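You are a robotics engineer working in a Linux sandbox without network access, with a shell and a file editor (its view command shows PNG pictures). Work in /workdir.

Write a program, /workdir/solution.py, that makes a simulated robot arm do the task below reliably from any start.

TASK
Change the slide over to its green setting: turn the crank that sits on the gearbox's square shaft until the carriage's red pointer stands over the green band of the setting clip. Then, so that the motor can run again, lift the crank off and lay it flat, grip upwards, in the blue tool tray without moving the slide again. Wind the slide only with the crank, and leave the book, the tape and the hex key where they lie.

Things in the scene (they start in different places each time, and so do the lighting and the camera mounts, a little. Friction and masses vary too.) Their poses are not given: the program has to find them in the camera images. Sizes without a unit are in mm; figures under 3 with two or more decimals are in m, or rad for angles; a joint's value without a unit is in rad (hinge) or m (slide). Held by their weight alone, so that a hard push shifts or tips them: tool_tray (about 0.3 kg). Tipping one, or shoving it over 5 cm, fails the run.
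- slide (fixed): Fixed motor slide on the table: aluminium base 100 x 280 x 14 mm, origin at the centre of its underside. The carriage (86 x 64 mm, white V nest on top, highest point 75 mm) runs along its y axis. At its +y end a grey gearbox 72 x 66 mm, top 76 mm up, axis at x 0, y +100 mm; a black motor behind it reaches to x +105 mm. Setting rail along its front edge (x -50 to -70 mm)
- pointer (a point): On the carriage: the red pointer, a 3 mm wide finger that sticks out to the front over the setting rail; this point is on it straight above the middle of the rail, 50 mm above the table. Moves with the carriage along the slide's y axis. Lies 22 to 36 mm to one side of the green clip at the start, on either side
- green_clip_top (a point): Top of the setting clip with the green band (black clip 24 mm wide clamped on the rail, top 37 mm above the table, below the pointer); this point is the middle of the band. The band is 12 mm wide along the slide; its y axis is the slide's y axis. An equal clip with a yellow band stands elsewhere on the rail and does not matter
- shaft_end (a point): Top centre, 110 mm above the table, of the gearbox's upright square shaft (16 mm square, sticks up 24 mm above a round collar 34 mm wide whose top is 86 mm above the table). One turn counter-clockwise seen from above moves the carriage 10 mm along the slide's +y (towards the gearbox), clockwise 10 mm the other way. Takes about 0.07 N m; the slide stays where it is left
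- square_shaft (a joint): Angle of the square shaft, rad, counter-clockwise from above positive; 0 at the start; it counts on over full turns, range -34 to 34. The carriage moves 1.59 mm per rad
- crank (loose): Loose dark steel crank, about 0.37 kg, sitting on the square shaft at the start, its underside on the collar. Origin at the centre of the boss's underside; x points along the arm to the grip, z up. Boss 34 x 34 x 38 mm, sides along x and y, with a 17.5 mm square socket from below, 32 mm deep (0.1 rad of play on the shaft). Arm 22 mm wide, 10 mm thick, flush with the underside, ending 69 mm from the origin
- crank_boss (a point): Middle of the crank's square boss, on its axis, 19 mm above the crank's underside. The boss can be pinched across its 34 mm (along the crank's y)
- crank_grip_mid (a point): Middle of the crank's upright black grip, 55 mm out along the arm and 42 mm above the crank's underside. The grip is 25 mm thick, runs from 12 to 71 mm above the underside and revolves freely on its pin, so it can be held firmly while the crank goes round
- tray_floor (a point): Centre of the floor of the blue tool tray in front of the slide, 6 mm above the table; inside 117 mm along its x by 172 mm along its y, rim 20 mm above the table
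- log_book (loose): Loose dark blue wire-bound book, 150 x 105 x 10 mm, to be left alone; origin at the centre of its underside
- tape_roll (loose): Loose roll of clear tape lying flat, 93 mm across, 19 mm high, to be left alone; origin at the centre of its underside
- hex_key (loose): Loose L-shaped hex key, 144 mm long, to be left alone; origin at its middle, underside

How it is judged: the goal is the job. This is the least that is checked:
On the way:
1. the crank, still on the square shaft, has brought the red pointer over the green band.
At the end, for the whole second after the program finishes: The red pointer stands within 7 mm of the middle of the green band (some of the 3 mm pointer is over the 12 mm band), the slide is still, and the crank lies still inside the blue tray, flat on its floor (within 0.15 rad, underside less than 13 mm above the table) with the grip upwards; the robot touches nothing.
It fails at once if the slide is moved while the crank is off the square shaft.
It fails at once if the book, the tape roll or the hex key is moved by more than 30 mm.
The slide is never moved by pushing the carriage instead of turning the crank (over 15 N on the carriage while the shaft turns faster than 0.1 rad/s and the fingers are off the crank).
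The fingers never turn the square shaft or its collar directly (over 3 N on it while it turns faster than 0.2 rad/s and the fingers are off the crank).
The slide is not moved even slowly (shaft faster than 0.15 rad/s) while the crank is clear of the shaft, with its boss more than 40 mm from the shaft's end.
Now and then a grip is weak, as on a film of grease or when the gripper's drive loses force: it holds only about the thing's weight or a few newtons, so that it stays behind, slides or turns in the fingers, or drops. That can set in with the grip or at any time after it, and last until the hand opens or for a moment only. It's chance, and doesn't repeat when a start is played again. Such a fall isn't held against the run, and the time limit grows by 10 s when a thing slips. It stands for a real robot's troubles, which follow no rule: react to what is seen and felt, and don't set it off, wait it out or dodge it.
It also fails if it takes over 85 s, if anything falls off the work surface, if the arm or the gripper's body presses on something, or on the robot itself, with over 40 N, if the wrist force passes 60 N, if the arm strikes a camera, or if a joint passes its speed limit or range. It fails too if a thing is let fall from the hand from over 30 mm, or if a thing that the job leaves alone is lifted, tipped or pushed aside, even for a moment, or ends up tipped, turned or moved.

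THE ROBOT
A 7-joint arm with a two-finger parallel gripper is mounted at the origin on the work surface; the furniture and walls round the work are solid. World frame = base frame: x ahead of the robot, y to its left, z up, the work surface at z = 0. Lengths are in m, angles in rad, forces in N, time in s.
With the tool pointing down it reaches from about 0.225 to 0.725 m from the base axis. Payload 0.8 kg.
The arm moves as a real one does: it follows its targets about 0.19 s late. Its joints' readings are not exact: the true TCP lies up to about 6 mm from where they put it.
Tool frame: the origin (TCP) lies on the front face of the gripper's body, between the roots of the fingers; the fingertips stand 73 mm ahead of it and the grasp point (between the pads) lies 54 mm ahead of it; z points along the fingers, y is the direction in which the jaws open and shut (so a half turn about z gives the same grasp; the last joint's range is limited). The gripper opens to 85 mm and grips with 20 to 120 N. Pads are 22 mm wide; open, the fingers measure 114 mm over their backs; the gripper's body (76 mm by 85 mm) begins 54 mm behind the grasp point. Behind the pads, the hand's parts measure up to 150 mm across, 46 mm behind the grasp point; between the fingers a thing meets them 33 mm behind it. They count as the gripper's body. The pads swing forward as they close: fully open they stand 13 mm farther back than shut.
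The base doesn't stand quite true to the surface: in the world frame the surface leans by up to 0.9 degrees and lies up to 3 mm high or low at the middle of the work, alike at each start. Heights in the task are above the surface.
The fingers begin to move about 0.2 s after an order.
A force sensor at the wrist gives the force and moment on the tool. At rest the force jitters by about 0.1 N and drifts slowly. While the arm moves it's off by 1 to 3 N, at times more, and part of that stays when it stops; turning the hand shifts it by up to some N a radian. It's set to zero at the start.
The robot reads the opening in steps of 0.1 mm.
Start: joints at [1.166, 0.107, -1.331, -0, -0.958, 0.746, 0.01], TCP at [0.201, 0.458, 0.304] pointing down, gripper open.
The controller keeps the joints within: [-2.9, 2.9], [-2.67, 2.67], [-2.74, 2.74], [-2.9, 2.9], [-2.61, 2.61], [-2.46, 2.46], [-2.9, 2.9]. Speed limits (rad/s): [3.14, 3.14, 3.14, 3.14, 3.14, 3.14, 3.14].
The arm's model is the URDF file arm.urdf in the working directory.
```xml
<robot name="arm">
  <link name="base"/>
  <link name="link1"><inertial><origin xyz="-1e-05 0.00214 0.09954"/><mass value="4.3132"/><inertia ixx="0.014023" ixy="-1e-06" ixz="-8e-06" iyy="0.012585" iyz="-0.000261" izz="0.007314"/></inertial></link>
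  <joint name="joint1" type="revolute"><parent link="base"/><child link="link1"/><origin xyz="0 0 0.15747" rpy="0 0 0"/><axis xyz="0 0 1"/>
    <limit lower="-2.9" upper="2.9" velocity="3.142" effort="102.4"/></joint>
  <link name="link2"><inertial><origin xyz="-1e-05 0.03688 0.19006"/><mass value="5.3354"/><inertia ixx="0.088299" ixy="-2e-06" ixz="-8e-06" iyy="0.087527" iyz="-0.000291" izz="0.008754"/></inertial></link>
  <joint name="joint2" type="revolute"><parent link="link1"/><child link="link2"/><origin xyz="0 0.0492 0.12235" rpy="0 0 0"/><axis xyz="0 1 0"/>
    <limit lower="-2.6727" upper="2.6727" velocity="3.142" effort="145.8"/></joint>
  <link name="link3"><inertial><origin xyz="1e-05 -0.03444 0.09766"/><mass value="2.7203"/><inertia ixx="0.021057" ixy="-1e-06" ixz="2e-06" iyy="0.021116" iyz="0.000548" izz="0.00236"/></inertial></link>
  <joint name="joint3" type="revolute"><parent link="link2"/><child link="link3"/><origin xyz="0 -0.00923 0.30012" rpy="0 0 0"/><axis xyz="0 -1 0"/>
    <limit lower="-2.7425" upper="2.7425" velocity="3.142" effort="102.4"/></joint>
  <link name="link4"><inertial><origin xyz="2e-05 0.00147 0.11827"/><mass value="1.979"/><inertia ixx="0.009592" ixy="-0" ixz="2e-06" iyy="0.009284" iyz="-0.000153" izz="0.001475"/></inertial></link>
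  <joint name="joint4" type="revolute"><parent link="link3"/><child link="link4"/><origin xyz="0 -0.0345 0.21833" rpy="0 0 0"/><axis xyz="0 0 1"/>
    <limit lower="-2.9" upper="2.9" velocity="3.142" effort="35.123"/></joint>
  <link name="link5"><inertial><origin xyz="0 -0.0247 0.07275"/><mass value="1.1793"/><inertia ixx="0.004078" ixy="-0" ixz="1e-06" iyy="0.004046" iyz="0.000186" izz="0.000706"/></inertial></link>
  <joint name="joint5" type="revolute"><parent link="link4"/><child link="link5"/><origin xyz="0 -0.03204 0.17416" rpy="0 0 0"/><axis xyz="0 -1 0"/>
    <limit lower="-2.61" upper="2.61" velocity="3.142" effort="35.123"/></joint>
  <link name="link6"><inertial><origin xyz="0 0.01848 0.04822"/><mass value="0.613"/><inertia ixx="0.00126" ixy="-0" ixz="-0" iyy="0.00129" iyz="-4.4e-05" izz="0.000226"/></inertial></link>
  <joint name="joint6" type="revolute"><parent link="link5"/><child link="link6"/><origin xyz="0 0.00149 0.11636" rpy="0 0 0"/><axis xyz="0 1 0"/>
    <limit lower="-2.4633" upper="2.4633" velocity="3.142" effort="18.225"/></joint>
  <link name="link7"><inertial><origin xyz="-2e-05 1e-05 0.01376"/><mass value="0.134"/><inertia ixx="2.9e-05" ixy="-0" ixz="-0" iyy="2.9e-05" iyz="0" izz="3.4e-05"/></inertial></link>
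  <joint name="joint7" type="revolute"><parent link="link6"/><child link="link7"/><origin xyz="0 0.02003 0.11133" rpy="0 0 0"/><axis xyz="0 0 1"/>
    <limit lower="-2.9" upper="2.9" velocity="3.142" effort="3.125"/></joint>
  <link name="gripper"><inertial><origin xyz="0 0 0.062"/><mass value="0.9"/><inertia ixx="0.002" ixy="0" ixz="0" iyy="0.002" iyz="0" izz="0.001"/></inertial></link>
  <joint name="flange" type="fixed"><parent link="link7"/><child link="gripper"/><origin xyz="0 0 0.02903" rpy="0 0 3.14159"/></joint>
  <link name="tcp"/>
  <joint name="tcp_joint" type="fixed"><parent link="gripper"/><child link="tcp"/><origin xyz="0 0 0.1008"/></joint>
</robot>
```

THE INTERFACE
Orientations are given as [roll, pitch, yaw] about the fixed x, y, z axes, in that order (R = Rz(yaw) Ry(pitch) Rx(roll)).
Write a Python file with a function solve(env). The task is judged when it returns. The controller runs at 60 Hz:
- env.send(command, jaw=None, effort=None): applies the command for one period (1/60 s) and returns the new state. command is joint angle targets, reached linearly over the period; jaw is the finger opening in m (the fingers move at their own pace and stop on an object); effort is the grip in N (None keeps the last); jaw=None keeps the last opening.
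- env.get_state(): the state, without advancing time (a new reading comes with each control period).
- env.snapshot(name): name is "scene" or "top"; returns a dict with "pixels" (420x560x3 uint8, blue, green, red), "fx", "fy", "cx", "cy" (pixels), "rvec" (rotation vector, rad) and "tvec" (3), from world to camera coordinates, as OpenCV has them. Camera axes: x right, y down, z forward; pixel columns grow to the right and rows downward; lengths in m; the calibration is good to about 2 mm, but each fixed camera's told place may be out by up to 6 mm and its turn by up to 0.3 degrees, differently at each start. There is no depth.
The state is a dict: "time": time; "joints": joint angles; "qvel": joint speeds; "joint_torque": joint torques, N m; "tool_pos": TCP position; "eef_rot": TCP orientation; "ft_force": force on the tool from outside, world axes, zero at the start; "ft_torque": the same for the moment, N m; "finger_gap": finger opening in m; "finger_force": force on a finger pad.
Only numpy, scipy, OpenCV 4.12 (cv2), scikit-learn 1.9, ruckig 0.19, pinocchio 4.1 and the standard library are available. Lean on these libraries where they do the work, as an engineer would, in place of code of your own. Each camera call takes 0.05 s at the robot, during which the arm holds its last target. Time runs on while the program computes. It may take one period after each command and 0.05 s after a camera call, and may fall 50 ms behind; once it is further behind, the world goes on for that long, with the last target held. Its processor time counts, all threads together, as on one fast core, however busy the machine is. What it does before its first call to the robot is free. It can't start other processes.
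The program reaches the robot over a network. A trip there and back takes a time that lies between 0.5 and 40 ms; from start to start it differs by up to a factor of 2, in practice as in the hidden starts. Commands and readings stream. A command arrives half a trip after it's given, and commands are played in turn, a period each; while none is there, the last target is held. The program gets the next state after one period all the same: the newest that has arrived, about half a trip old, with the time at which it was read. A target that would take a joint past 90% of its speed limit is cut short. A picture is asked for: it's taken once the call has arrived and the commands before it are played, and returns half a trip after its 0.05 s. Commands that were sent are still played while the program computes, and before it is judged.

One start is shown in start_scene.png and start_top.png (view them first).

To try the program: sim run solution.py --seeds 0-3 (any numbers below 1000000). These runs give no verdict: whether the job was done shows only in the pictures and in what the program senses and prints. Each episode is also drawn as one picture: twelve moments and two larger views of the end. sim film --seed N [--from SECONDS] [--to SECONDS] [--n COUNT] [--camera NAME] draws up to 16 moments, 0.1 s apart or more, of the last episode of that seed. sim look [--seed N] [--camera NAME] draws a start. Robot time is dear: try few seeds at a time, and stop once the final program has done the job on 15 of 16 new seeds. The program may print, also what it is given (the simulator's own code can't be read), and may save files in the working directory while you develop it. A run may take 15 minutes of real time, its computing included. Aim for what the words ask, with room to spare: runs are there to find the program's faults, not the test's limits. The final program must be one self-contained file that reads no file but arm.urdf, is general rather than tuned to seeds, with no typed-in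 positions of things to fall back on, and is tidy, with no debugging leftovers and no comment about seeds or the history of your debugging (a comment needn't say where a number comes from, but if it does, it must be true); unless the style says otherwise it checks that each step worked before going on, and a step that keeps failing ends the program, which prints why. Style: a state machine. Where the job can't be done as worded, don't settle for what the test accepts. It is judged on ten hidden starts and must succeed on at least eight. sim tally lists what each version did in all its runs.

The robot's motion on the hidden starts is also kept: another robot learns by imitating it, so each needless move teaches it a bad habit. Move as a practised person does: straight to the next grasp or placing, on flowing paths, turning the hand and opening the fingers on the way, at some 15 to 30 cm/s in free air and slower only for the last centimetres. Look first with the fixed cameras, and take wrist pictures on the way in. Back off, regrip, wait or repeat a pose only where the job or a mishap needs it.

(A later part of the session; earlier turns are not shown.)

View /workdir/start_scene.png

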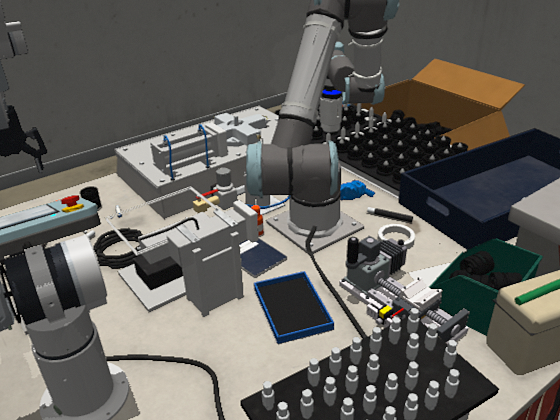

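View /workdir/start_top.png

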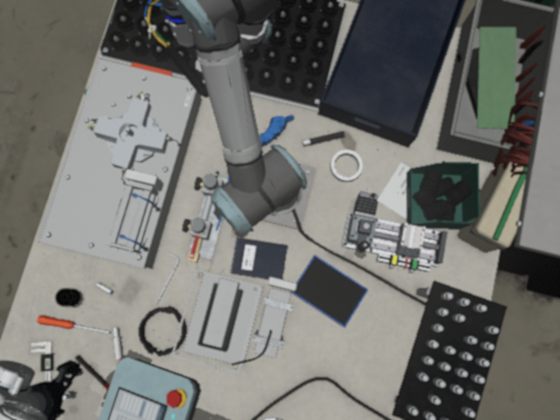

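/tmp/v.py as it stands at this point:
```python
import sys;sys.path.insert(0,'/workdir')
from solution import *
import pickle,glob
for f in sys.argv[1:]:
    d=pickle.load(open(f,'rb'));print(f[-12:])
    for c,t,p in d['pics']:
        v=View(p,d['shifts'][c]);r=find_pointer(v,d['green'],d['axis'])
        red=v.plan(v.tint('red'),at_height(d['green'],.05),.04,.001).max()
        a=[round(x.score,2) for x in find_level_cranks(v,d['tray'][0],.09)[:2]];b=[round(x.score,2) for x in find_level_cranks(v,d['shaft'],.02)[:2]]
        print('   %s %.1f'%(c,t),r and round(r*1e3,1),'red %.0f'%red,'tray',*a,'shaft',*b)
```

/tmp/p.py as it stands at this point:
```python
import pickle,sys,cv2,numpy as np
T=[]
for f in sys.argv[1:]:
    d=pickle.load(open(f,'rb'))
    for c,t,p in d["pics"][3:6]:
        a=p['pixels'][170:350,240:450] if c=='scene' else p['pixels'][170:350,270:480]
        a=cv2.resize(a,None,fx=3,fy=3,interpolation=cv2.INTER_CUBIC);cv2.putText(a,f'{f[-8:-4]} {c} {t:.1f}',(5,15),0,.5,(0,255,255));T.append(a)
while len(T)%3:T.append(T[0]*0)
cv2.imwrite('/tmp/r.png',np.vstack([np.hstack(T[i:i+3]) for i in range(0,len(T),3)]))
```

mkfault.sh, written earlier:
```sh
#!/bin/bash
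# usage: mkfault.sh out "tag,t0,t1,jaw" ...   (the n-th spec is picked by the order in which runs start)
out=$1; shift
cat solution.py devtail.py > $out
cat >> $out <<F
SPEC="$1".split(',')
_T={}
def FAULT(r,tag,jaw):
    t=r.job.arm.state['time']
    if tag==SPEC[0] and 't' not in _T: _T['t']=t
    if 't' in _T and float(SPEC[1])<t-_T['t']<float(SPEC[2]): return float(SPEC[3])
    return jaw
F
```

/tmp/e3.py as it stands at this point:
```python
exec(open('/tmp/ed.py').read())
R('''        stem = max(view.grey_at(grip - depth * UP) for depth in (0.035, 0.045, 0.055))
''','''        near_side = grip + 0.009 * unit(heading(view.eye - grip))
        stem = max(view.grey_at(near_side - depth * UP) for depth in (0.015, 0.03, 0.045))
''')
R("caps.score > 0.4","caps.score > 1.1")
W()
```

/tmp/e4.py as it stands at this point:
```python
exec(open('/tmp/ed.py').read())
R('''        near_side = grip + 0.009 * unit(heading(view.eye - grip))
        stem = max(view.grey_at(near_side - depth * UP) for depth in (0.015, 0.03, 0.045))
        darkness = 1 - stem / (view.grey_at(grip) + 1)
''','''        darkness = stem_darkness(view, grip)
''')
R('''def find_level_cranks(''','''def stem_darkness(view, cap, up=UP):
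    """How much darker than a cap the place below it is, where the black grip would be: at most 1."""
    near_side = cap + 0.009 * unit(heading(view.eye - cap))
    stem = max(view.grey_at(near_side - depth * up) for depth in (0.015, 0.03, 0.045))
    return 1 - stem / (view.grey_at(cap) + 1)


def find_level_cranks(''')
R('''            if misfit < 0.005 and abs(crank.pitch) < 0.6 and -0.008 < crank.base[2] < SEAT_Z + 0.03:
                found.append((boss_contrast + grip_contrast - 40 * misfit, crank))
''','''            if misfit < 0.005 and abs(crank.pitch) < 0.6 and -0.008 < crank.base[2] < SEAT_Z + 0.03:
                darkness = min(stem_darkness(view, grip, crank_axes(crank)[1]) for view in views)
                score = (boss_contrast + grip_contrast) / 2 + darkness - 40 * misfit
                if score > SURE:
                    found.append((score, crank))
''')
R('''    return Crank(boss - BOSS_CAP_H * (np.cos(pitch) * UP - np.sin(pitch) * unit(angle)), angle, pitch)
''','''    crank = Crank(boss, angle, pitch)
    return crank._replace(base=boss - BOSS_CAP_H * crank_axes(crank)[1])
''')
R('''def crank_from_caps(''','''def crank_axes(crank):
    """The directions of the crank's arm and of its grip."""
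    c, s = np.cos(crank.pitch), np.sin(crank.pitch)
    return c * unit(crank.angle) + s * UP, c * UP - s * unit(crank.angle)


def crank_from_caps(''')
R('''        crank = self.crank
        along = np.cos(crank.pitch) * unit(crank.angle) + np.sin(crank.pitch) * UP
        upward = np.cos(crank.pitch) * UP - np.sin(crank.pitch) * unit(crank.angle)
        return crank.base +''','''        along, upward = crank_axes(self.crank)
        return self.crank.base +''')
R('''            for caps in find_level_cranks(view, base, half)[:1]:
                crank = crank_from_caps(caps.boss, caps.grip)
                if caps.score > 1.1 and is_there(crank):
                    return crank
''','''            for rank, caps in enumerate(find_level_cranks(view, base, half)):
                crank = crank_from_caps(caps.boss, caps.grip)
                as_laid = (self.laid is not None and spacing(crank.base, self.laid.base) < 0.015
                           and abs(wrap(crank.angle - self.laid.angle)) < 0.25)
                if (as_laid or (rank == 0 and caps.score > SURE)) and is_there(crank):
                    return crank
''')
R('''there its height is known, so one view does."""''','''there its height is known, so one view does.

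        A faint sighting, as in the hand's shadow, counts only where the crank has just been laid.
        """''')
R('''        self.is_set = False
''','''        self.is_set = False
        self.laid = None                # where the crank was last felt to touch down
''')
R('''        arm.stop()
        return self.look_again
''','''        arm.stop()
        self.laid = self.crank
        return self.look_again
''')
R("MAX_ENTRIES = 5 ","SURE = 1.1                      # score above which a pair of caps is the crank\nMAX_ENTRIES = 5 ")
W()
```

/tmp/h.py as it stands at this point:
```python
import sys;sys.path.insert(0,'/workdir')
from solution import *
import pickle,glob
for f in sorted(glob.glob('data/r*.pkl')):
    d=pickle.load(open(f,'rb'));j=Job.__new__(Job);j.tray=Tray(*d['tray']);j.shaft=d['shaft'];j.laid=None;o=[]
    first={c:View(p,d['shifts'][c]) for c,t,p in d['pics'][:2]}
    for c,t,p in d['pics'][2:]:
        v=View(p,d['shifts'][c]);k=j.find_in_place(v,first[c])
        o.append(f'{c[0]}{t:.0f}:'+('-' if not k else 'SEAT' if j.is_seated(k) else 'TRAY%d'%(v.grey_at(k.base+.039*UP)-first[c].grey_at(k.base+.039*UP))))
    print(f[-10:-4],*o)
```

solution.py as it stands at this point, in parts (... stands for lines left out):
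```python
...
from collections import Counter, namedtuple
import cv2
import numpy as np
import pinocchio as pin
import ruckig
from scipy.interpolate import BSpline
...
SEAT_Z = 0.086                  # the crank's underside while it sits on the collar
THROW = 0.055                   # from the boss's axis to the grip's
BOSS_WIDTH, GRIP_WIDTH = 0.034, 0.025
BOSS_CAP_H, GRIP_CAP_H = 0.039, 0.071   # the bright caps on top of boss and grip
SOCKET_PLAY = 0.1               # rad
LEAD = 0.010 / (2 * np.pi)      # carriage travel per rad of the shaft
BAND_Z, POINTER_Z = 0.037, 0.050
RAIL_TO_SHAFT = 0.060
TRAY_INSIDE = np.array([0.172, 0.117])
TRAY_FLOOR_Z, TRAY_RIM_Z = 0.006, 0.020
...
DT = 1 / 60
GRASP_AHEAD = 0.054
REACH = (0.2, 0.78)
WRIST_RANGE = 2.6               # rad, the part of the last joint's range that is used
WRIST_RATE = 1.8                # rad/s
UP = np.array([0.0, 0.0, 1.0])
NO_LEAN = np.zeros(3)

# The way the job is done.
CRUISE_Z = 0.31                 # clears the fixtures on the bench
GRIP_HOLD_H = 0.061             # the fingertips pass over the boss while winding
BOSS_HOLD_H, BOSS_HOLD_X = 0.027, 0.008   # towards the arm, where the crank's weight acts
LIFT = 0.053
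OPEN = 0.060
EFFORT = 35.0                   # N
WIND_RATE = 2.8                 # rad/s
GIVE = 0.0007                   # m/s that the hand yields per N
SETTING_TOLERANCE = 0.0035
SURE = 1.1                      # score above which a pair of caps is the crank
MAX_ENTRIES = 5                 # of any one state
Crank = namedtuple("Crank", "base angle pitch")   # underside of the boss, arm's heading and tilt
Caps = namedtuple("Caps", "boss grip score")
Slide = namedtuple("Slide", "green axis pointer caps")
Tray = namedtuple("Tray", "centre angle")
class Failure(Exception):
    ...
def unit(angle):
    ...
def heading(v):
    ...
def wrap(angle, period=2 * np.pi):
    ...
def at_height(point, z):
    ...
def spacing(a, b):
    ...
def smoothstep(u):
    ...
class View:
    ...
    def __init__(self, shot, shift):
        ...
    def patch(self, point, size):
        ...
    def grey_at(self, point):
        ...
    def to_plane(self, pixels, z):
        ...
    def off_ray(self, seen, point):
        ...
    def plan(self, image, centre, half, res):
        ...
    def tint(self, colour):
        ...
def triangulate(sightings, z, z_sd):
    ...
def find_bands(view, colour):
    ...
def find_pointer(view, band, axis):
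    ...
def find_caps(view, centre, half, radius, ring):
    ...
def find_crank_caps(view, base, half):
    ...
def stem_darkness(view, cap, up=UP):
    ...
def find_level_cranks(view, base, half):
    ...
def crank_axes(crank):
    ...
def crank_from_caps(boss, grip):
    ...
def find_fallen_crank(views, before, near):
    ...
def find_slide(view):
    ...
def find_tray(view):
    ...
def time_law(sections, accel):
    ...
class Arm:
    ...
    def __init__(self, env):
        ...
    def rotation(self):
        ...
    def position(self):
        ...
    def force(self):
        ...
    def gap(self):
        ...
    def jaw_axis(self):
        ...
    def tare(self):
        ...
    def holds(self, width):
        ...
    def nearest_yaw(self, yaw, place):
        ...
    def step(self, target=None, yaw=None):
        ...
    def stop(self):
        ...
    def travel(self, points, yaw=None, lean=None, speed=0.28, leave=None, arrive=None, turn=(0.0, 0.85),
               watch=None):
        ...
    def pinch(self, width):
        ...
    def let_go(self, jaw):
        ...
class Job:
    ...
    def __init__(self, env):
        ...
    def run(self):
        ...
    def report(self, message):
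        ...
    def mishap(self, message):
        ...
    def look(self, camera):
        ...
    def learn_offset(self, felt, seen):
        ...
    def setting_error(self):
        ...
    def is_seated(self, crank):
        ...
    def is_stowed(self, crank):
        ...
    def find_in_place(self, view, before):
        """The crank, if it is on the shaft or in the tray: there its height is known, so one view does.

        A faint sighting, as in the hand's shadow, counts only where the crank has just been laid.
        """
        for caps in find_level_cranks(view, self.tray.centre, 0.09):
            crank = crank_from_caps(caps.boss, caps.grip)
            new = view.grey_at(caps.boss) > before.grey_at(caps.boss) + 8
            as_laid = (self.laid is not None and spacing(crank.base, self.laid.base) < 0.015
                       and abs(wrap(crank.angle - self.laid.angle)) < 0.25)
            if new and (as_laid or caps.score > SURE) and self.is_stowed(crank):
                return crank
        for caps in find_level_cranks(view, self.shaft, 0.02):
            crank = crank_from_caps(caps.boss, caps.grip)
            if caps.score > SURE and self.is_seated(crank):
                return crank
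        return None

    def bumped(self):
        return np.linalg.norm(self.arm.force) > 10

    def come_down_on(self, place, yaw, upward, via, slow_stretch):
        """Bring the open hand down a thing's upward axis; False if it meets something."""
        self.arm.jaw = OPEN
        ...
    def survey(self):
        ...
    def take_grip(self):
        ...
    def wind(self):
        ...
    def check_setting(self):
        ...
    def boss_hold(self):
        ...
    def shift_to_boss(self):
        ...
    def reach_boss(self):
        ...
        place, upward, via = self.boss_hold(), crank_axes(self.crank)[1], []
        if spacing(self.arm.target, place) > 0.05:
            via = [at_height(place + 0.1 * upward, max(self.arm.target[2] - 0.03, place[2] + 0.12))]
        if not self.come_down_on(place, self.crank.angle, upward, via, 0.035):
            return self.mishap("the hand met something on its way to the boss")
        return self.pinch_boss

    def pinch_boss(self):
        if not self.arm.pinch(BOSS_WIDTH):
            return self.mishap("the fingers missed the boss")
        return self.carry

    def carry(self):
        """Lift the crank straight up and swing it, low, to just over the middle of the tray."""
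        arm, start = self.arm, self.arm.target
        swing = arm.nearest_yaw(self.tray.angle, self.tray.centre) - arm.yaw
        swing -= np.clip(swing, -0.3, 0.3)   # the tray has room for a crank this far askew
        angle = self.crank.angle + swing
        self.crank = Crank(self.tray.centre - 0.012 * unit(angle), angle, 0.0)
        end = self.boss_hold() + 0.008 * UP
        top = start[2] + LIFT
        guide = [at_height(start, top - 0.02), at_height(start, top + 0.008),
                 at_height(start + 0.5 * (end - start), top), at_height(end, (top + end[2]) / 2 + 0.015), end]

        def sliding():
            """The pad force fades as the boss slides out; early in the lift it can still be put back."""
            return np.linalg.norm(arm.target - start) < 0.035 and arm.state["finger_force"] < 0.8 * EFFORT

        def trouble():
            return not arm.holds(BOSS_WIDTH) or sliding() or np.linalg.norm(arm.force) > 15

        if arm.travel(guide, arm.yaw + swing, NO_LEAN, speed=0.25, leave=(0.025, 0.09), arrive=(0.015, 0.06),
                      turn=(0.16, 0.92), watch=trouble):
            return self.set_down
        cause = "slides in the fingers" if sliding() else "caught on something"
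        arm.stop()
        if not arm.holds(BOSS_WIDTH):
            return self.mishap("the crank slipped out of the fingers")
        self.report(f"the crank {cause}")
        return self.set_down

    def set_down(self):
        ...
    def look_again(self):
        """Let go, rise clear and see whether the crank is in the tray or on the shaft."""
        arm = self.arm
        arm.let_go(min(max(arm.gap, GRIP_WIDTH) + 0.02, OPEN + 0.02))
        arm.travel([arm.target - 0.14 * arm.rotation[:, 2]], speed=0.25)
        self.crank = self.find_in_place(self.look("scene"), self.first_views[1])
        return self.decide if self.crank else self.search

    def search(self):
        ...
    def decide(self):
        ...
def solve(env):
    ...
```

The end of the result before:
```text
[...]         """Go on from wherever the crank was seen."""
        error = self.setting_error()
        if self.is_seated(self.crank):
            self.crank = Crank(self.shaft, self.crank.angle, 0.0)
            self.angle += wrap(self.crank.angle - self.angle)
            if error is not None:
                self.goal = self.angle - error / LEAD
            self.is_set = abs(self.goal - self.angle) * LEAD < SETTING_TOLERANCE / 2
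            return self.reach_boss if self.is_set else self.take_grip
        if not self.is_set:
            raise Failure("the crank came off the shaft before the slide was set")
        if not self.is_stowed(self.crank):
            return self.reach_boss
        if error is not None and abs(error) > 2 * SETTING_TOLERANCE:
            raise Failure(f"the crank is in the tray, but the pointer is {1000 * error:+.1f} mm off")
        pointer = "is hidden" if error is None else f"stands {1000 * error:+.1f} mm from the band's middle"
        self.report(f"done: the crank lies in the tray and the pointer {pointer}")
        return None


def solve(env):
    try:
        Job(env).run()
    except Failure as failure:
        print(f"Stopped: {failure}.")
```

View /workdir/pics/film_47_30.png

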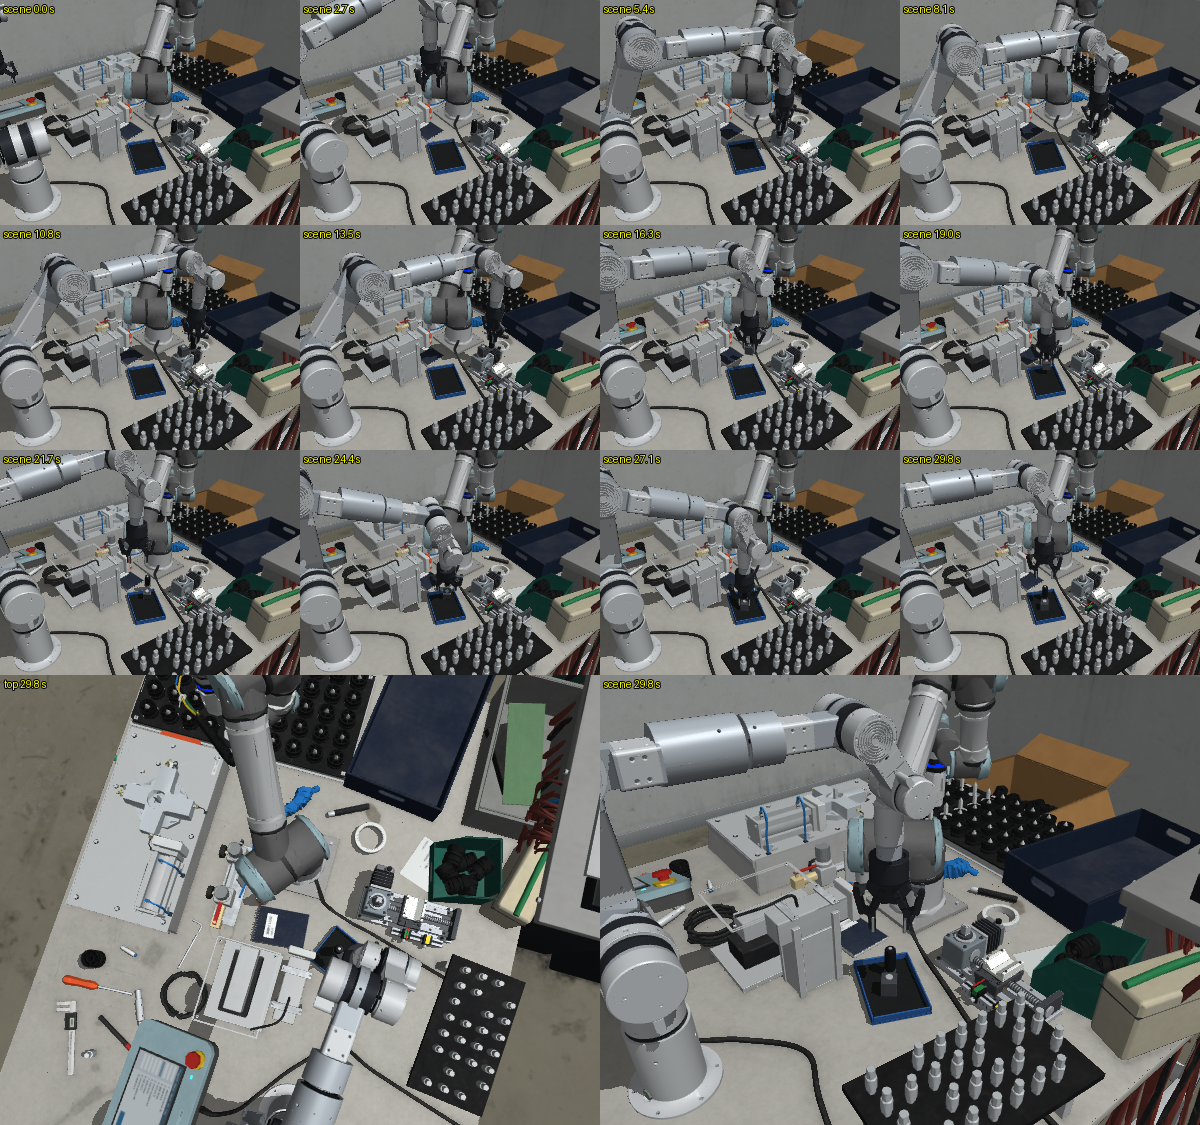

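```bash
cd /workdir; cat > /tmp/e8.py <<'E'
exec(open('/tmp/ed.py').read())
R("        swing -= np.clip(swing, -0.3, 0.3)   # the tray has room for a crank this far askew\n","")
R("swing it, low, to just over the middle of the tray.","swing it, low, to just over the tray's middle, lengthwise.")
R('''BOSS_HOLD_H, BOSS_HOLD_X = 0.027, 0.008   # towards the arm, where the crank's weight acts''','''BOSS_HOLD_H = 0.027
BOSS_HOLD_X = 0.008             # towards the arm, nearer to where the crank's weight acts''')
R('''    def pinch_boss(self):
''','''    def pinch_boss(self):
        """Close across the boss's flats."""
''')
W()
E
python /tmp/e8.py; sed -n 305,495p solution.py | awk 'length>112'; sim run solution.py --seeds 100-107 | grep -v drawn
```

```text
seed 100: ran (19.12 s)
  peaks (forces smoothed over 0.04 s; joint_speed as a share of its limit): {'wrist_N': 10.62, 'joint_speed': 0.48}
  printed:
      0.0 s  the pointer stands -30.5 mm from the green band
     12.3 s  wound; the pointer stands -0.4 mm from the band's middle
     17.7 s  done: the crank lies in the tray and the pointer stands -0.1 mm from the band's middle
seed 101: ran (20.65 s)
  peaks (forces smoothed over 0.04 s; joint_speed as a share of its limit): {'wrist_N': 9.68, 'joint_speed': 0.31}
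  printed:
      0.0 s  the pointer stands +31.9 mm from the green band
     12.6 s  wound; the pointer stands -0.0 mm from the band's middle
     19.2 s  done: the crank lies in the tray and the pointer stands -0.1 mm from the band's middle
seed 102: ran (19.42 s)
  peaks (forces smoothed over 0.04 s; joint_speed as a share of its limit): {'wrist_N': 10.29, 'joint_speed': 0.33}
  printed:
      0.0 s  the pointer stands +31.7 mm from the green band
     12.5 s  wound; the pointer stands -0.4 mm from the band's middle
     18.0 s  done: the crank lies in the tray and the pointer stands -0.4 mm from the band's middle
seed 103: ran (17.62 s)
  peaks (forces smoothed over 0.04 s; joint_speed as a share of its limit): {'wrist_N': 7.98, 'joint_speed': 0.53}
  printed:
      0.0 s  the pointer stands -23.6 mm from the green band
     10.7 s  wound; the pointer stands -0.1 mm from the band's middle
     16.2 s  done: the crank lies in the tray and the pointer stands +0.1 mm from the band's middle
seed 104: ran (19.61 s)
  peaks (forces smoothed over 0.04 s; joint_speed as a share of its limit): {'wrist_N': 10.52, 'joint_speed': 0.29}
  printed:
      0.0 s  the pointer stands -32.7 mm from the green band
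     12.8 s  wound; the pointer stands -1.2 mm from the band's middle
     18.2 s  done: the crank lies in the tray and the pointer stands -0.4 mm from the band's middle
seed 105: ran (22.79 s)
  peaks (forces smoothed over 0.04 s; joint_speed as a share of its limit): {'wrist_N': 12.54, 'joint_speed': 0.48}
  printed:
      0.0 s  the pointer stands +31.3 mm from the green band
     12.4 s  wound; the pointer stands -0.3 mm from the band's middle
     14.2 s  the crank slides in the fingers
     21.4 s  done: the crank lies in the tray and the pointer stands -0.4 mm from the band's middle
seed 106: ran (17.92 s)
  peaks (forces smoothed over 0.04 s; joint_speed as a share of its limit): {'wrist_N': 9.83, 'joint_speed': 0.54}
  printed:
      0.0 s  the pointer stands -24.6 mm from the green band
     11.0 s  wound; the pointer stands +0.0 mm from the band's middle
     16.5 s  done: the crank lies in the tray and the pointer stands +0.1 mm from the band's middle
seed 107: ran (17.57 s)
  peaks (forces smoothed over 0.04 s; joint_speed as a share of its limit): {'wrist_N': 9.45, 'joint_speed': 0.29}
  printed:
      0.0 s  the pointer stands +23.9 mm from the green band
     10.8 s  wound; the pointer stands +0.1 mm from the band's middle
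     16.2 s  done: the crank lies in the tray and the pointer stands -0.0 mm from the band's middle
8 run
```

```bash
cd /workdir; sim film --seed 101 --from 17.2 --to 19.4 --n 6; ls -t pics | head -12
```

```bash
cd /workdir; cat solution.py devtail.py > dev.py; sim run dev.py --seeds 101 | tee /tmp/o; f=$(grep -o 'data/r.*pkl' /tmp/o); python /tmp/v.py $f; python /tmp/p.py $f
```

View /tmp/r.png

```text
picture: /workdir/pics/part_2_101.png
part_2_101.png
film_55_107.png
film_55_106.png
film_55_105.png
film_55_104.png
film_55_103.png
film_55_102.png
film_55_101.png
film_55_100.png
film_47_31.png
film_47_30.png
part_1_29.png
```

```text
seed 101: ran (19.49 s, 0.05 s of it while the program computed)
  peaks (forces smoothed over 0.04 s; joint_speed as a share of its limit): {'wrist_N': 10.66, 'joint_speed': 0.31}
  printed:
      0.0 s  the pointer stands +31.9 mm from the green band
     12.7 s  wound; the pointer stands -0.0 mm from the band's middle
     18.1 s  done: the crank lies in the tray and the pointer stands -0.1 mm from the band's middle
    survey@0.0 take_grip@0.0 wind@4.6 check_setting@12.7 shift_to_boss@12.7 pinch_boss@13.6 carry@14.2 set_down@16.4 look_again@17.0 decide@18.1
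    offset [ 2.3 -0.1  0. ] shaft [ 0.598  -0.2419  0.0858] crank-tray ([-6.3, -9.4, 0.0], -0.02)
    data/r16410830.pkl
seed 101 drawn, picture: /workdir/pics/film_56_101.png
1 run
16410830.pkl
   top 0.1 32.0 red 51 tray shaft 1.88 1.12
   scene 0.1 32.2 red 239 tray shaft 1.67 0.83
   scene 12.7 0.3 red 238 tray 0.65 0.21 shaft 0.87 0.62
   scene 18.1 0.3 red 241 tray 1.4 0.99 shaft
   scene 18.2 0.3 red 243 tray 1.37 0.9 shaft
```

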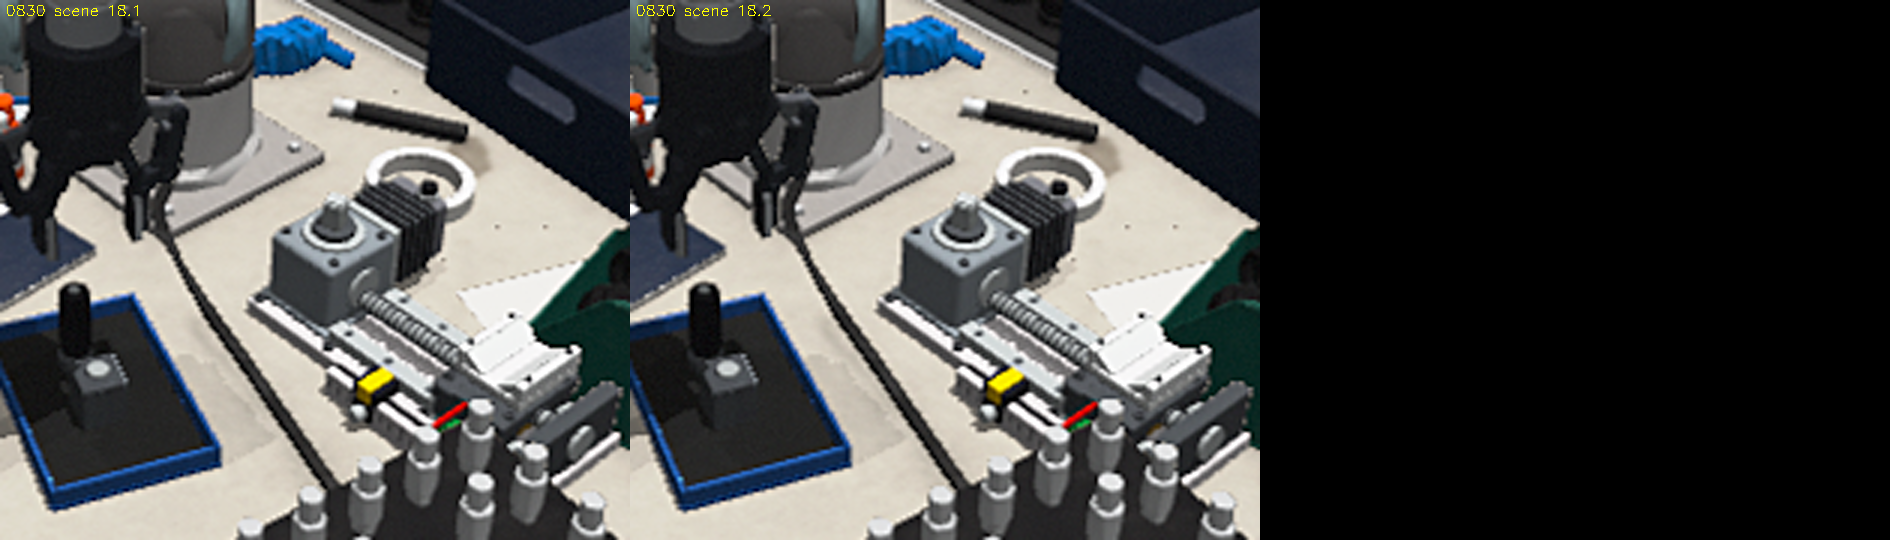

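```bash
cd /workdir; cat > /tmp/e9.py <<'E'
exec(open('/tmp/ed.py').read())
R('''so one view does.

        A faint sighting, as in the hand's shadow, counts only where the crank has just been laid.
        """
''','''so one view does."""
''')
R('''            as_laid = (self.laid is not None and spacing(crank.base, self.laid.base) < 0.015
                       and abs(wrap(crank.angle - self.laid.angle)) < 0.25)
            if new and (as_laid or caps.score > SURE) and self.is_stowed(crank):''','''            if new and caps.score > SURE and self.is_stowed(crank):''')
R('''    def bumped(self):''','''    def find_as_laid(self, view, before):
        """The crank where it was just felt to touch down; its grip's cap may be lost in the hand's shadow."""
        if self.laid is None:
            return None
        for boss, _ in find_crank_caps(view, self.laid.base, 0.025)[0]:
            crank = self.laid._replace(base=boss - BOSS_CAP_H * UP)
            stem = crank.base + THROW * unit(crank.angle) + GRIP_HOLD_H * UP
            floor = before.grey_at(boss)
            if spacing(boss, self.laid.base) < 0.012 and view.grey_at(boss) > floor + 8 > view.grey_at(stem):
                return crank
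        return None

    def bumped(self):''')
R('''        self.crank = self.find_in_place(self.look("scene"), self.first_views[1])
''','''        views = (self.look("scene"), self.first_views[1])
        self.crank = self.find_in_place(*views) or self.find_as_laid(*views)
''')
W()
E
python /tmp/e9.py; cat > /tmp/h.py <<'E'
import sys;sys.path.insert(0,'/workdir')
from solution import *
import pickle,glob
for f in sorted(glob.glob('data/r*.pkl')):
    d=pickle.load(open(f,'rb'));j=Job.__new__(Job);j.tray=Tray(*d['tray']);j.shaft=d['shaft'];o=[]
    first={c:View(p,d['shifts'][c]) for c,t,p in d['pics'][:2]}
    last=[p for c,t,p in d['pics'] if c=='scene'][-1];k=j.find_in_place(View(last,d['shifts']['scene']),first['scene'])
    y=[l['yaw'] for l in d['L'] if l['tag']=='carry'][-1]
    a=y+np.pi*round(wrap(k.angle-y)/np.pi) if k else y
    j.laid=Crank(j.tray.centre-.012*unit(a),a,0)
    for c,t,p in d['pics'][2:]:
        if c=='top':continue
        v=View(p,d['shifts'][c]);k=j.find_in_place(v,first[c]);k2=j.find_as_laid(v,first[c])
        o.append(f'{t:.0f}:'+('-' if not k else 'S' if j.is_seated(k) else 'T')+('L' if k2 else '-'))
    print(f[-10:-4],*o)
E
python /tmp/h.py
```

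```text
974972 11:-- 16:-L 17:TL 17:TL
976309 13:-- 18:TL 19:TL
079308 12:-- 17:TL 17:TL
080161 11:S- 17:TL 17:TL
081701 13:-- 19:TL 19:TL
082195 13:-- 18:TL 18:TL
107873 12:S- 17:TL 17:TL
109046 13:S- 18:TL 18:TL
112710 12:-- 17:TL 17:TL
113800 13:S- 19:TL 19:TL
327485 10:-- 15:-L 17:TL 17:TL
369152 13:-- 17:S- 17:S- 23:TL 23:TL
557099 12:-- 17:TL 17:TL
559981 11:S- 16:TL 16:TL
560858 12:-- 18:TL 18:TL
563387 11:-- 16:TL 17:TL
586359 11:-- 16:TL 16:TL
590148 12:-- 18:TL 18:TL
594672 13:S- 18:TL 18:T-
596855 14:-- 19:TL 19:TL
621517 12:S- 17:TL 17:TL
625612 11:-- 16:TL 16:TL
631719 13:-- 18:TL 18:TL
640805 14:-- 17:S- 17:S- 23:TL 23:TL
789070 8:-- 10:S- 10:S- 19:-- 24:TL 24:TL
830949 10:-- 14:-- 15:S- 16:S- 23:TL 23:TL
872492 11:-- 16:-- 17:-- 17:-- 17:-- 17:-- 18:--
914111 13:-- 17:-- 18:-- 18:-- 18:-- 19:-- 19:--
099599 13:-- 17:-- 18:-- 18:-- 19:-- 19:-- 19:--
138245 11:-- 16:-- 17:-- 17:-- 17:-- 17:-- 18:--
237092 13:-- 18:-- 19:-- 20:-- 26:TL 26:TL
241911 13:-- 21:-- 22:-- 22:-- 28:TL 28:TL
410830 13:-- 18:TL 18:TL
```

```bash
cd /workdir; sim run solution.py --seeds 200-215 | grep -v -e drawn -e printed
```

```text
seed 200: ran (18.87 s)
  peaks (forces smoothed over 0.04 s; joint_speed as a share of its limit): {'wrist_N': 8.77, 'joint_speed': 0.55}
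      0.0 s  the pointer stands -30.0 mm from the green band
     12.1 s  wound; the pointer stands -0.1 mm from the band's middle
     17.5 s  done: the crank lies in the tray and the pointer stands -0.1 mm from the band's middle
seed 201: ran (18.75 s)
  peaks (forces smoothed over 0.04 s; joint_speed as a share of its limit): {'wrist_N': 7.67, 'joint_speed': 0.79}
      0.0 s  the pointer stands -30.2 mm from the green band
     12.2 s  wound; the pointer stands -0.3 mm from the band's middle
     17.3 s  done: the crank lies in the tray and the pointer stands -0.2 mm from the band's middle
seed 202: ran (24.06 s, 0.06 s of it while the program computed)
  peaks (forces smoothed over 0.04 s; joint_speed as a share of its limit): {'wrist_N': 10.22, 'joint_speed': 0.41}
      0.0 s  the pointer stands +21.8 mm from the green band
     10.3 s  wound; the pointer stands +0.3 mm from the band's middle
     12.6 s  the crank slipped out of the fingers
     22.6 s  done: the crank lies in the tray and the pointer stands +0.2 mm from the band's middle
seed 203: ran (24.1 s)
  peaks (forces smoothed over 0.04 s; joint_speed as a share of its limit): {'wrist_N': 10.55, 'joint_speed': 0.65}
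      0.0 s  the pointer stands -34.6 mm from the green band
     13.2 s  wound; the pointer stands -0.4 mm from the band's middle
     15.1 s  the crank slides in the fingers
     22.7 s  done: the crank lies in the tray and the pointer stands -0.3 mm from the band's middle
seed 204: ran (21.45 s)
  peaks (forces smoothed over 0.04 s; joint_speed as a share of its limit): {'wrist_N': 12.23, 'joint_speed': 0.73}
      0.0 s  the pointer stands -25.3 mm from the green band
     11.1 s  wound; the pointer stands -0.1 mm from the band's middle
     12.8 s  the crank slides in the fingers
     20.1 s  done: the crank lies in the tray and the pointer stands -0.1 mm from the band's middle
seed 205: ran (18.01 s)
  peaks (forces smoothed over 0.04 s; joint_speed as a share of its limit): {'wrist_N': 10.12, 'joint_speed': 0.54}
      0.0 s  the pointer stands -24.8 mm from the green band
     11.1 s  wound; the pointer stands +0.1 mm from the band's middle
     16.6 s  done: the crank lies in the tray and the pointer stands +0.0 mm from the band's middle
seed 206: ran (17.34 s)
  peaks (forces smoothed over 0.04 s; joint_speed as a share of its limit): {'wrist_N': 9.59, 'joint_speed': 0.29}
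      0.0 s  the pointer stands +22.3 mm from the green band
     10.5 s  wound; the pointer stands -0.1 mm from the band's middle
     15.9 s  done: the crank lies in the tray and the pointer stands -0.1 mm from the band's middle
seed 207: ran (17.05 s)
  peaks (forces smoothed over 0.04 s; joint_speed as a share of its limit): {'wrist_N': 9.35, 'joint_speed': 0.56}
      0.0 s  the pointer stands +20.5 mm from the green band
     10.0 s  wound; the pointer stands -0.1 mm from the band's middle
     15.6 s  done: the crank lies in the tray and the pointer stands -0.2 mm from the band's middle
seed 208: ran (19.75 s)
  peaks (forces smoothed over 0.04 s; joint_speed as a share of its limit): {'wrist_N': 9.67, 'joint_speed': 0.29}
      0.0 s  the pointer stands +33.5 mm from the green band
     13.0 s  wound; the pointer stands -0.1 mm from the band's middle
     18.3 s  done: the crank lies in the tray and the pointer stands -0.2 mm from the band's middle
seed 209: ran (19.27 s)
  peaks (forces smoothed over 0.04 s; joint_speed as a share of its limit): {'wrist_N': 10.68, 'joint_speed': 0.54}
      0.0 s  the pointer stands +30.7 mm from the green band
     12.3 s  wound; the pointer stands -0.0 mm from the band's middle
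     17.9 s  done: the crank lies in the tray and the pointer stands +0.1 mm from the band's middle
seed 210: ran (18.18 s)
  peaks (forces smoothed over 0.04 s; joint_speed as a share of its limit): {'wrist_N': 10.76, 'joint_speed': 0.35}
      0.0 s  the pointer stands +26.7 mm from the green band
     11.4 s  wound; the pointer stands -0.2 mm from the band's middle
     16.8 s  done: the crank lies in the tray and the pointer stands -0.3 mm from the band's middle
seed 211: ran (20.4 s)
  peaks (forces smoothed over 0.04 s; joint_speed as a share of its limit): {'wrist_N': 10.03, 'joint_speed': 0.29}
      0.0 s  the pointer stands -36.4 mm from the green band
     13.6 s  wound; the pointer stands -0.3 mm from the band's middle
     19.0 s  done: the crank lies in the tray and the pointer stands -0.2 mm from the band's middle
seed 212: ran (17.66 s)
  peaks (forces smoothed over 0.04 s; joint_speed as a share of its limit): {'wrist_N': 11.04, 'joint_speed': 0.29}
      0.0 s  the pointer stands +24.0 mm from the green band
     10.8 s  wound; the pointer stands -0.0 mm from the band's middle
     16.3 s  done: the crank lies in the tray and the pointer stands -0.1 mm from the band's middle
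seed 213: ran (20.07 s)
  peaks (forces smoothed over 0.04 s; joint_speed as a share of its limit): {'wrist_N': 10.51, 'joint_speed': 0.56}
      0.0 s  the pointer stands -34.1 mm from the green band
     13.1 s  wound; the pointer stands -0.1 mm from the band's middle
     18.7 s  done: the crank lies in the tray and the pointer stands -0.1 mm from the band's middle
seed 214: ran (18.2 s)
  peaks (forces smoothed over 0.04 s; joint_speed as a share of its limit): {'wrist_N': 9.87, 'joint_speed': 0.57}
      0.0 s  the pointer stands +25.7 mm from the green band
     11.2 s  wound; the pointer stands -0.0 mm from the band's middle
     16.8 s  done: the crank lies in the tray and the pointer stands -0.0 mm from the band's middle
seed 215: ran (17.63 s)
  peaks (forces smoothed over 0.04 s; joint_speed as a share of its limit): {'wrist_N': 8.72, 'joint_speed': 0.46}
      0.0 s  the pointer stands -23.5 mm from the green band
     10.8 s  wound; the pointer stands -0.0 mm from the band's middle
     16.2 s  done: the crank lies in the tray and the pointer stands +0.1 mm from the band's middle
16 run
```

```bash
cd /workdir; mkdir -p keep; cp pics/film_*_2[01][0-9].png keep/; cat solution.py devtail.py > dev.py; sim run dev.py --seeds 201,203,204 | grep -v -e drawn -e printed; cat > /tmp/q.py <<'E'
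import pickle,glob,numpy as np
np.set_printoptions(precision=2,suppress=True,linewidth=200)
for f in sorted(glob.glob('data/r*.pkl')):
    L=pickle.load(open(f,'rb'))['L'];i=max(range(len(L)),key=lambda i:abs(L[i]['qvel']).max());l=L[i]
    c=[x['finger_force'] for x in L if x['tag']=='carry'][:30]
    if abs(l['qvel']).max()>1.2 or min(c)<32:print(f,l['tag'],round(l['time'],2),l['qvel'],'gap',[round(x['finger_gap']*1e3,1) for x in L[i-2:i+2]],'Tz %.2f'%l['ft_torque'][2],'ffmin %.0f'%min(c))
E
python /tmp/q.py
```

```text
seed 201: ran (19.0 s)
  peaks (forces smoothed over 0.04 s; joint_speed as a share of its limit): {'wrist_N': 10.14, 'joint_speed': 0.53}
      0.0 s  the pointer stands -30.2 mm from the green band
     12.2 s  wound; the pointer stands -0.3 mm from the band's middle
     17.6 s  done: the crank lies in the tray and the pointer stands -0.2 mm from the band's middle
    survey@0.0 take_grip@0.0 wind@4.6 check_setting@12.2 shift_to_boss@12.2 pinch_boss@13.1 carry@13.8 set_down@15.9 look_again@16.5 decide@17.6
    offset [1.2 1.5 0. ] shaft [ 0.6013 -0.233   0.0855] crank-tray ([7.4, 14.2, 0.0], -0.02)
    data/r16671549.pkl
seed 203: ran (20.37 s, 0.05 s of it while the program computed)
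  peaks (forces smoothed over 0.04 s; joint_speed as a share of its limit): {'wrist_N': 8.77, 'joint_speed': 0.55}
      0.0 s  the pointer stands -34.6 mm from the green band
     13.3 s  wound; the pointer stands -0.4 mm from the band's middle
     19.0 s  done: the crank lies in the tray and the pointer stands -0.3 mm from the band's middle
    survey@0.0 take_grip@0.0 wind@4.7 check_setting@13.3 shift_to_boss@13.3 pinch_boss@14.3 carry@14.9 set_down@17.3 look_again@17.9 decide@19.0
    offset [0.5 0.2 0. ] shaft [ 0.6068 -0.2446  0.0858] crank-tray ([-2.2, -6.0, 0.0], 0.06)
    data/r16676268.pkl
seed 204: ran (17.95 s, 0.05 s of it while the program computed)
  peaks (forces smoothed over 0.04 s; joint_speed as a share of its limit): {'wrist_N': 9.89, 'joint_speed': 0.51}
      0.0 s  the pointer stands -25.3 mm from the green band
     11.1 s  wound; the pointer stands -0.1 mm from the band's middle
     16.5 s  done: the crank lies in the tray and the pointer stands -0.0 mm from the band's middle
    survey@0.0 take_grip@0.0 wind@4.6 check_setting@11.1 shift_to_boss@11.1 pinch_boss@12.0 carry@12.6 set_down@14.8 look_again@15.4 decide@16.5
    offset [0.1 4.9 0. ] shaft [ 0.601  -0.2258  0.0848] crank-tray ([-4.7, -7.8, 0.0], 0.06)
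    data/r16669995.pkl
3 run
data/r14976309.pkl carry 16.07 [-0.07 -0.63 -0.86  0.   -0.17 -0.4  -1.32] gap [33.2, 33.2, 33.2, 33.2] Tz 0.00 ffmin 79
data/r15080161.pkl carry 14.27 [ 0.05 -0.64 -0.88  0.   -0.18 -0.43  1.45] gap [33.6, 33.6, 33.6, 33.6] Tz 0.00 ffmin 36
data/r15112710.pkl carry 13.44 [-0.   -0.01 -0.02  0.06  0.08 -0.06 -1.27] gap [34.6, 34.6, 33.4, 33.4] Tz -0.68 ffmin 35
data/r15113800.pkl carry 16.23 [ 0.01 -0.65 -0.89  0.   -0.19 -0.43 -1.27] gap [34.8, 34.8, 34.8, 34.8] Tz 0.01 ffmin 34
data/r15327485.pkl carry 13.02 [ 0.   -0.64 -0.9   0.   -0.18 -0.44  1.58] gap [33.6, 33.6, 33.6, 33.6] Tz -0.01 ffmin 35
data/r15369152.pkl carry 20.7 [ 0.02 -0.65 -0.88  0.   -0.18 -0.42 -1.39] gap [33.9, 33.9, 33.9, 33.9] Tz 0.00 ffmin 0
data/r15563387.pkl carry 13.84 [-0.03 -0.66 -0.88  0.   -0.19 -0.42 -1.71] gap [33.8, 33.8, 33.8, 33.8] Tz -0.00 ffmin 36
data/r15586359.pkl carry 13.71 [-0.   -0.64 -0.87  0.   -0.18 -0.41  1.5 ] gap [33.5, 33.5, 33.5, 33.5] Tz 0.01 ffmin 35
data/r15590148.pkl carry 14.94 [ 0.01 -0.62 -0.88  0.   -0.17 -0.43 -1.65] gap [33.6, 33.6, 33.6, 33.6] Tz -0.01 ffmin 36
data/r15640805.pkl carry 15.51 [ 0.01 -0.01  0.09 -0.13 -0.1  -0.03  1.81] gap [33.6, 33.6, 33.5, 33.5] Tz 0.21 ffmin 23
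data/r15789070.pkl carry 21.57 [ 0.05 -0.62 -0.88 -0.   -0.17 -0.42 -1.34] gap [33.5, 33.5, 33.5, 33.5] Tz 0.00 ffmin 35
data/r15830949.pkl search 14.26 [-0.05 -0.84 -0.96  0.   -0.35 -0.49 -0.05] gap [54.9, 54.9, 54.9, 54.9] Tz -0.01 ffmin 1
data/r15872492.pkl carry 14.3 [-0.02  0.02 -0.43  0.03  0.42  0.78 -2.99] gap [37.0, 37.0, 37.0, 37.0] Tz 0.07 ffmin 36
data/r16099599.pkl carry 15.01 [-0.02 -0.53 -0.35  0.   -0.19 -0.09 -1.71] gap [33.5, 33.5, 33.5, 33.5] Tz -0.05 ffmin 35
data/r16237092.pkl carry 15.47 [ 0.15 -0.63 -0.85 -0.   -0.19 -0.41  1.31] gap [33.5, 33.5, 33.5, 33.5] Tz -0.00 ffmin 36
data/r16669995.pkl carry 13.96 [-0.03 -0.65 -0.88  0.   -0.18 -0.42 -1.6 ] gap [33.9, 33.9, 33.9, 33.9] Tz -0.00 ffmin 36
data/r16671549.pkl carry 15.04 [ 0.   -0.64 -0.88  0.   -0.18 -0.42 -1.68] gap [33.5, 33.5, 33.5, 33.5] Tz 0.01 ffmin 36
data/r16676268.pkl carry 16.34 [ 0.02 -0.55 -0.72  0.   -0.16 -0.35 -1.73] gap [33.9, 33.9, 33.9, 33.9] Tz 0.00 ffmin 35
```

```bash
cd /workdir; python - <<'E'
import cv2,glob,numpy as np
T=[]
for n in range(200,216):
    a=cv2.imread(sorted(glob.glob(f'keep/film_*_{n}.png'))[0])
    t=np.hstack([a[860:1000,340:470],a[905:1045,840:1050]]);t=cv2.resize(t,None,fx=1.45,fy=1.45,interpolation=cv2.INTER_CUBIC)
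    cv2.putText(t,str(n),(3,14),0,.5,(0,255,255));T.append(t)
cv2.imwrite('/tmp/r.png',np.vstack([np.hstack(T[i:i+4]) for i in range(0,16,4)]))
E
sim tally | tail -25; mkdir -p /tmp/dev; mv cap.py exp1.py vis.py dev.py devtail.py f?.py mkfault.sh data keep /tmp/dev/; rm -rf __pycache__; ls
```

View /tmp/r.png

```text
versions 1-8: 27 runs
version 9, dev.py: 12 runs, on seeds 14-25; peak wrist force 12 N, highest fall 0 mm, largest shift of a thing to be left alone 0 mm
version 10, f1.py: 1 runs, on seeds 26; peak wrist force 11 N, highest fall 0 mm, largest shift of a thing to be left alone 0 mm
version 11, f2.py: 1 runs, on seeds 27; peak wrist force 10 N, highest fall 0 mm, largest shift of a thing to be left alone 0 mm
version 12, f3.py: 1 runs, on seeds 28; peak wrist force 26 N, highest fall 58 mm, largest shift of a thing to be left alone 0 mm
version 13, f4.py: 1 runs, on seeds 29; peak wrist force 6 N, highest fall 98 mm, largest shift of a thing to be left alone 0 mm
version 14, f4.py: 1 runs, on seeds 29; peak wrist force 6 N, highest fall 86 mm, largest shift of a thing to be left alone 0 mm
version 15, f3.py: 1 runs, on seeds 28; peak wrist force 10 N, highest fall 41 mm, largest shift of a thing to be left alone 0 mm
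version 16, f5.py: 2 runs, on seeds 30-31; peak wrist force 23 N, highest fall 3 mm, largest shift of a thing to be left alone 0 mm
version 17, solution.py: 8 runs, on seeds 100-107; peak wrist force 12 N, highest fall 0 mm, largest shift of a thing to be left alone 0 mm
version 18, dev.py: 1 runs, on seeds 101; peak wrist force 11 N, highest fall 0 mm, largest shift of a thing to be left alone 0 mm
version 19, solution.py as it stands: 16 runs, on seeds 200-215; peak wrist force 12 N, highest fall 0 mm, largest shift of a thing to be left alone 0 mm
version 20, dev.py: 3 runs, on seeds 201,203-204; peak wrist force 10 N, highest fall 0 mm, largest shift of a thing to be left alone 0 mm
arm.urdf
pics
solution.py
start_scene.png
start_top.png
```

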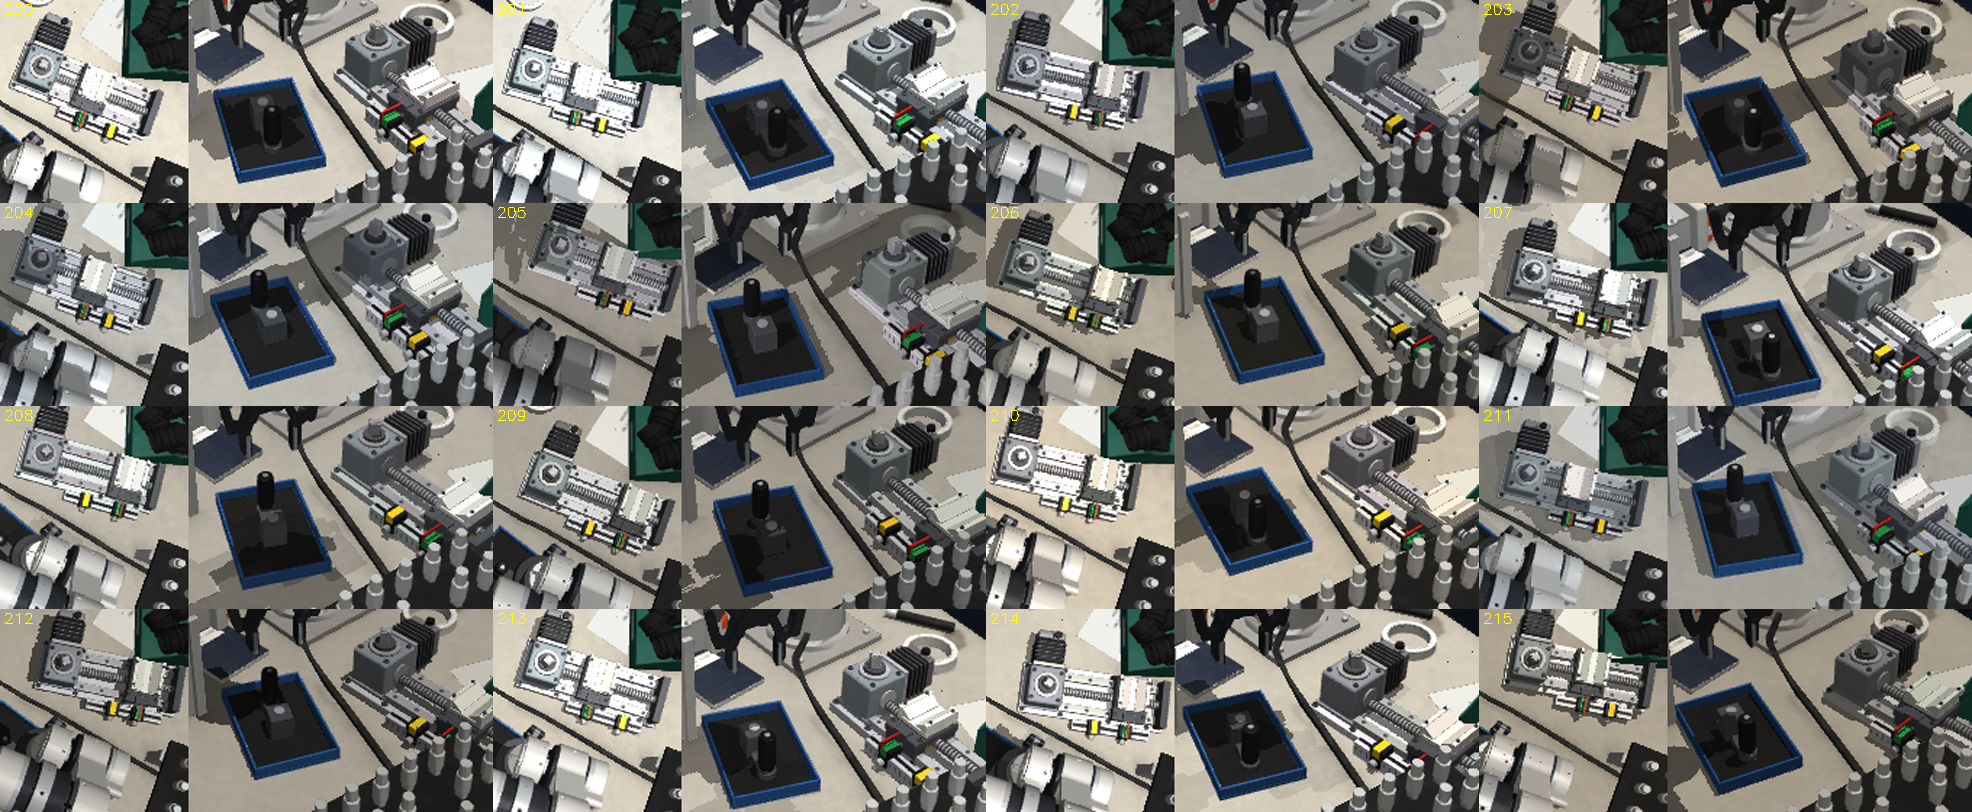

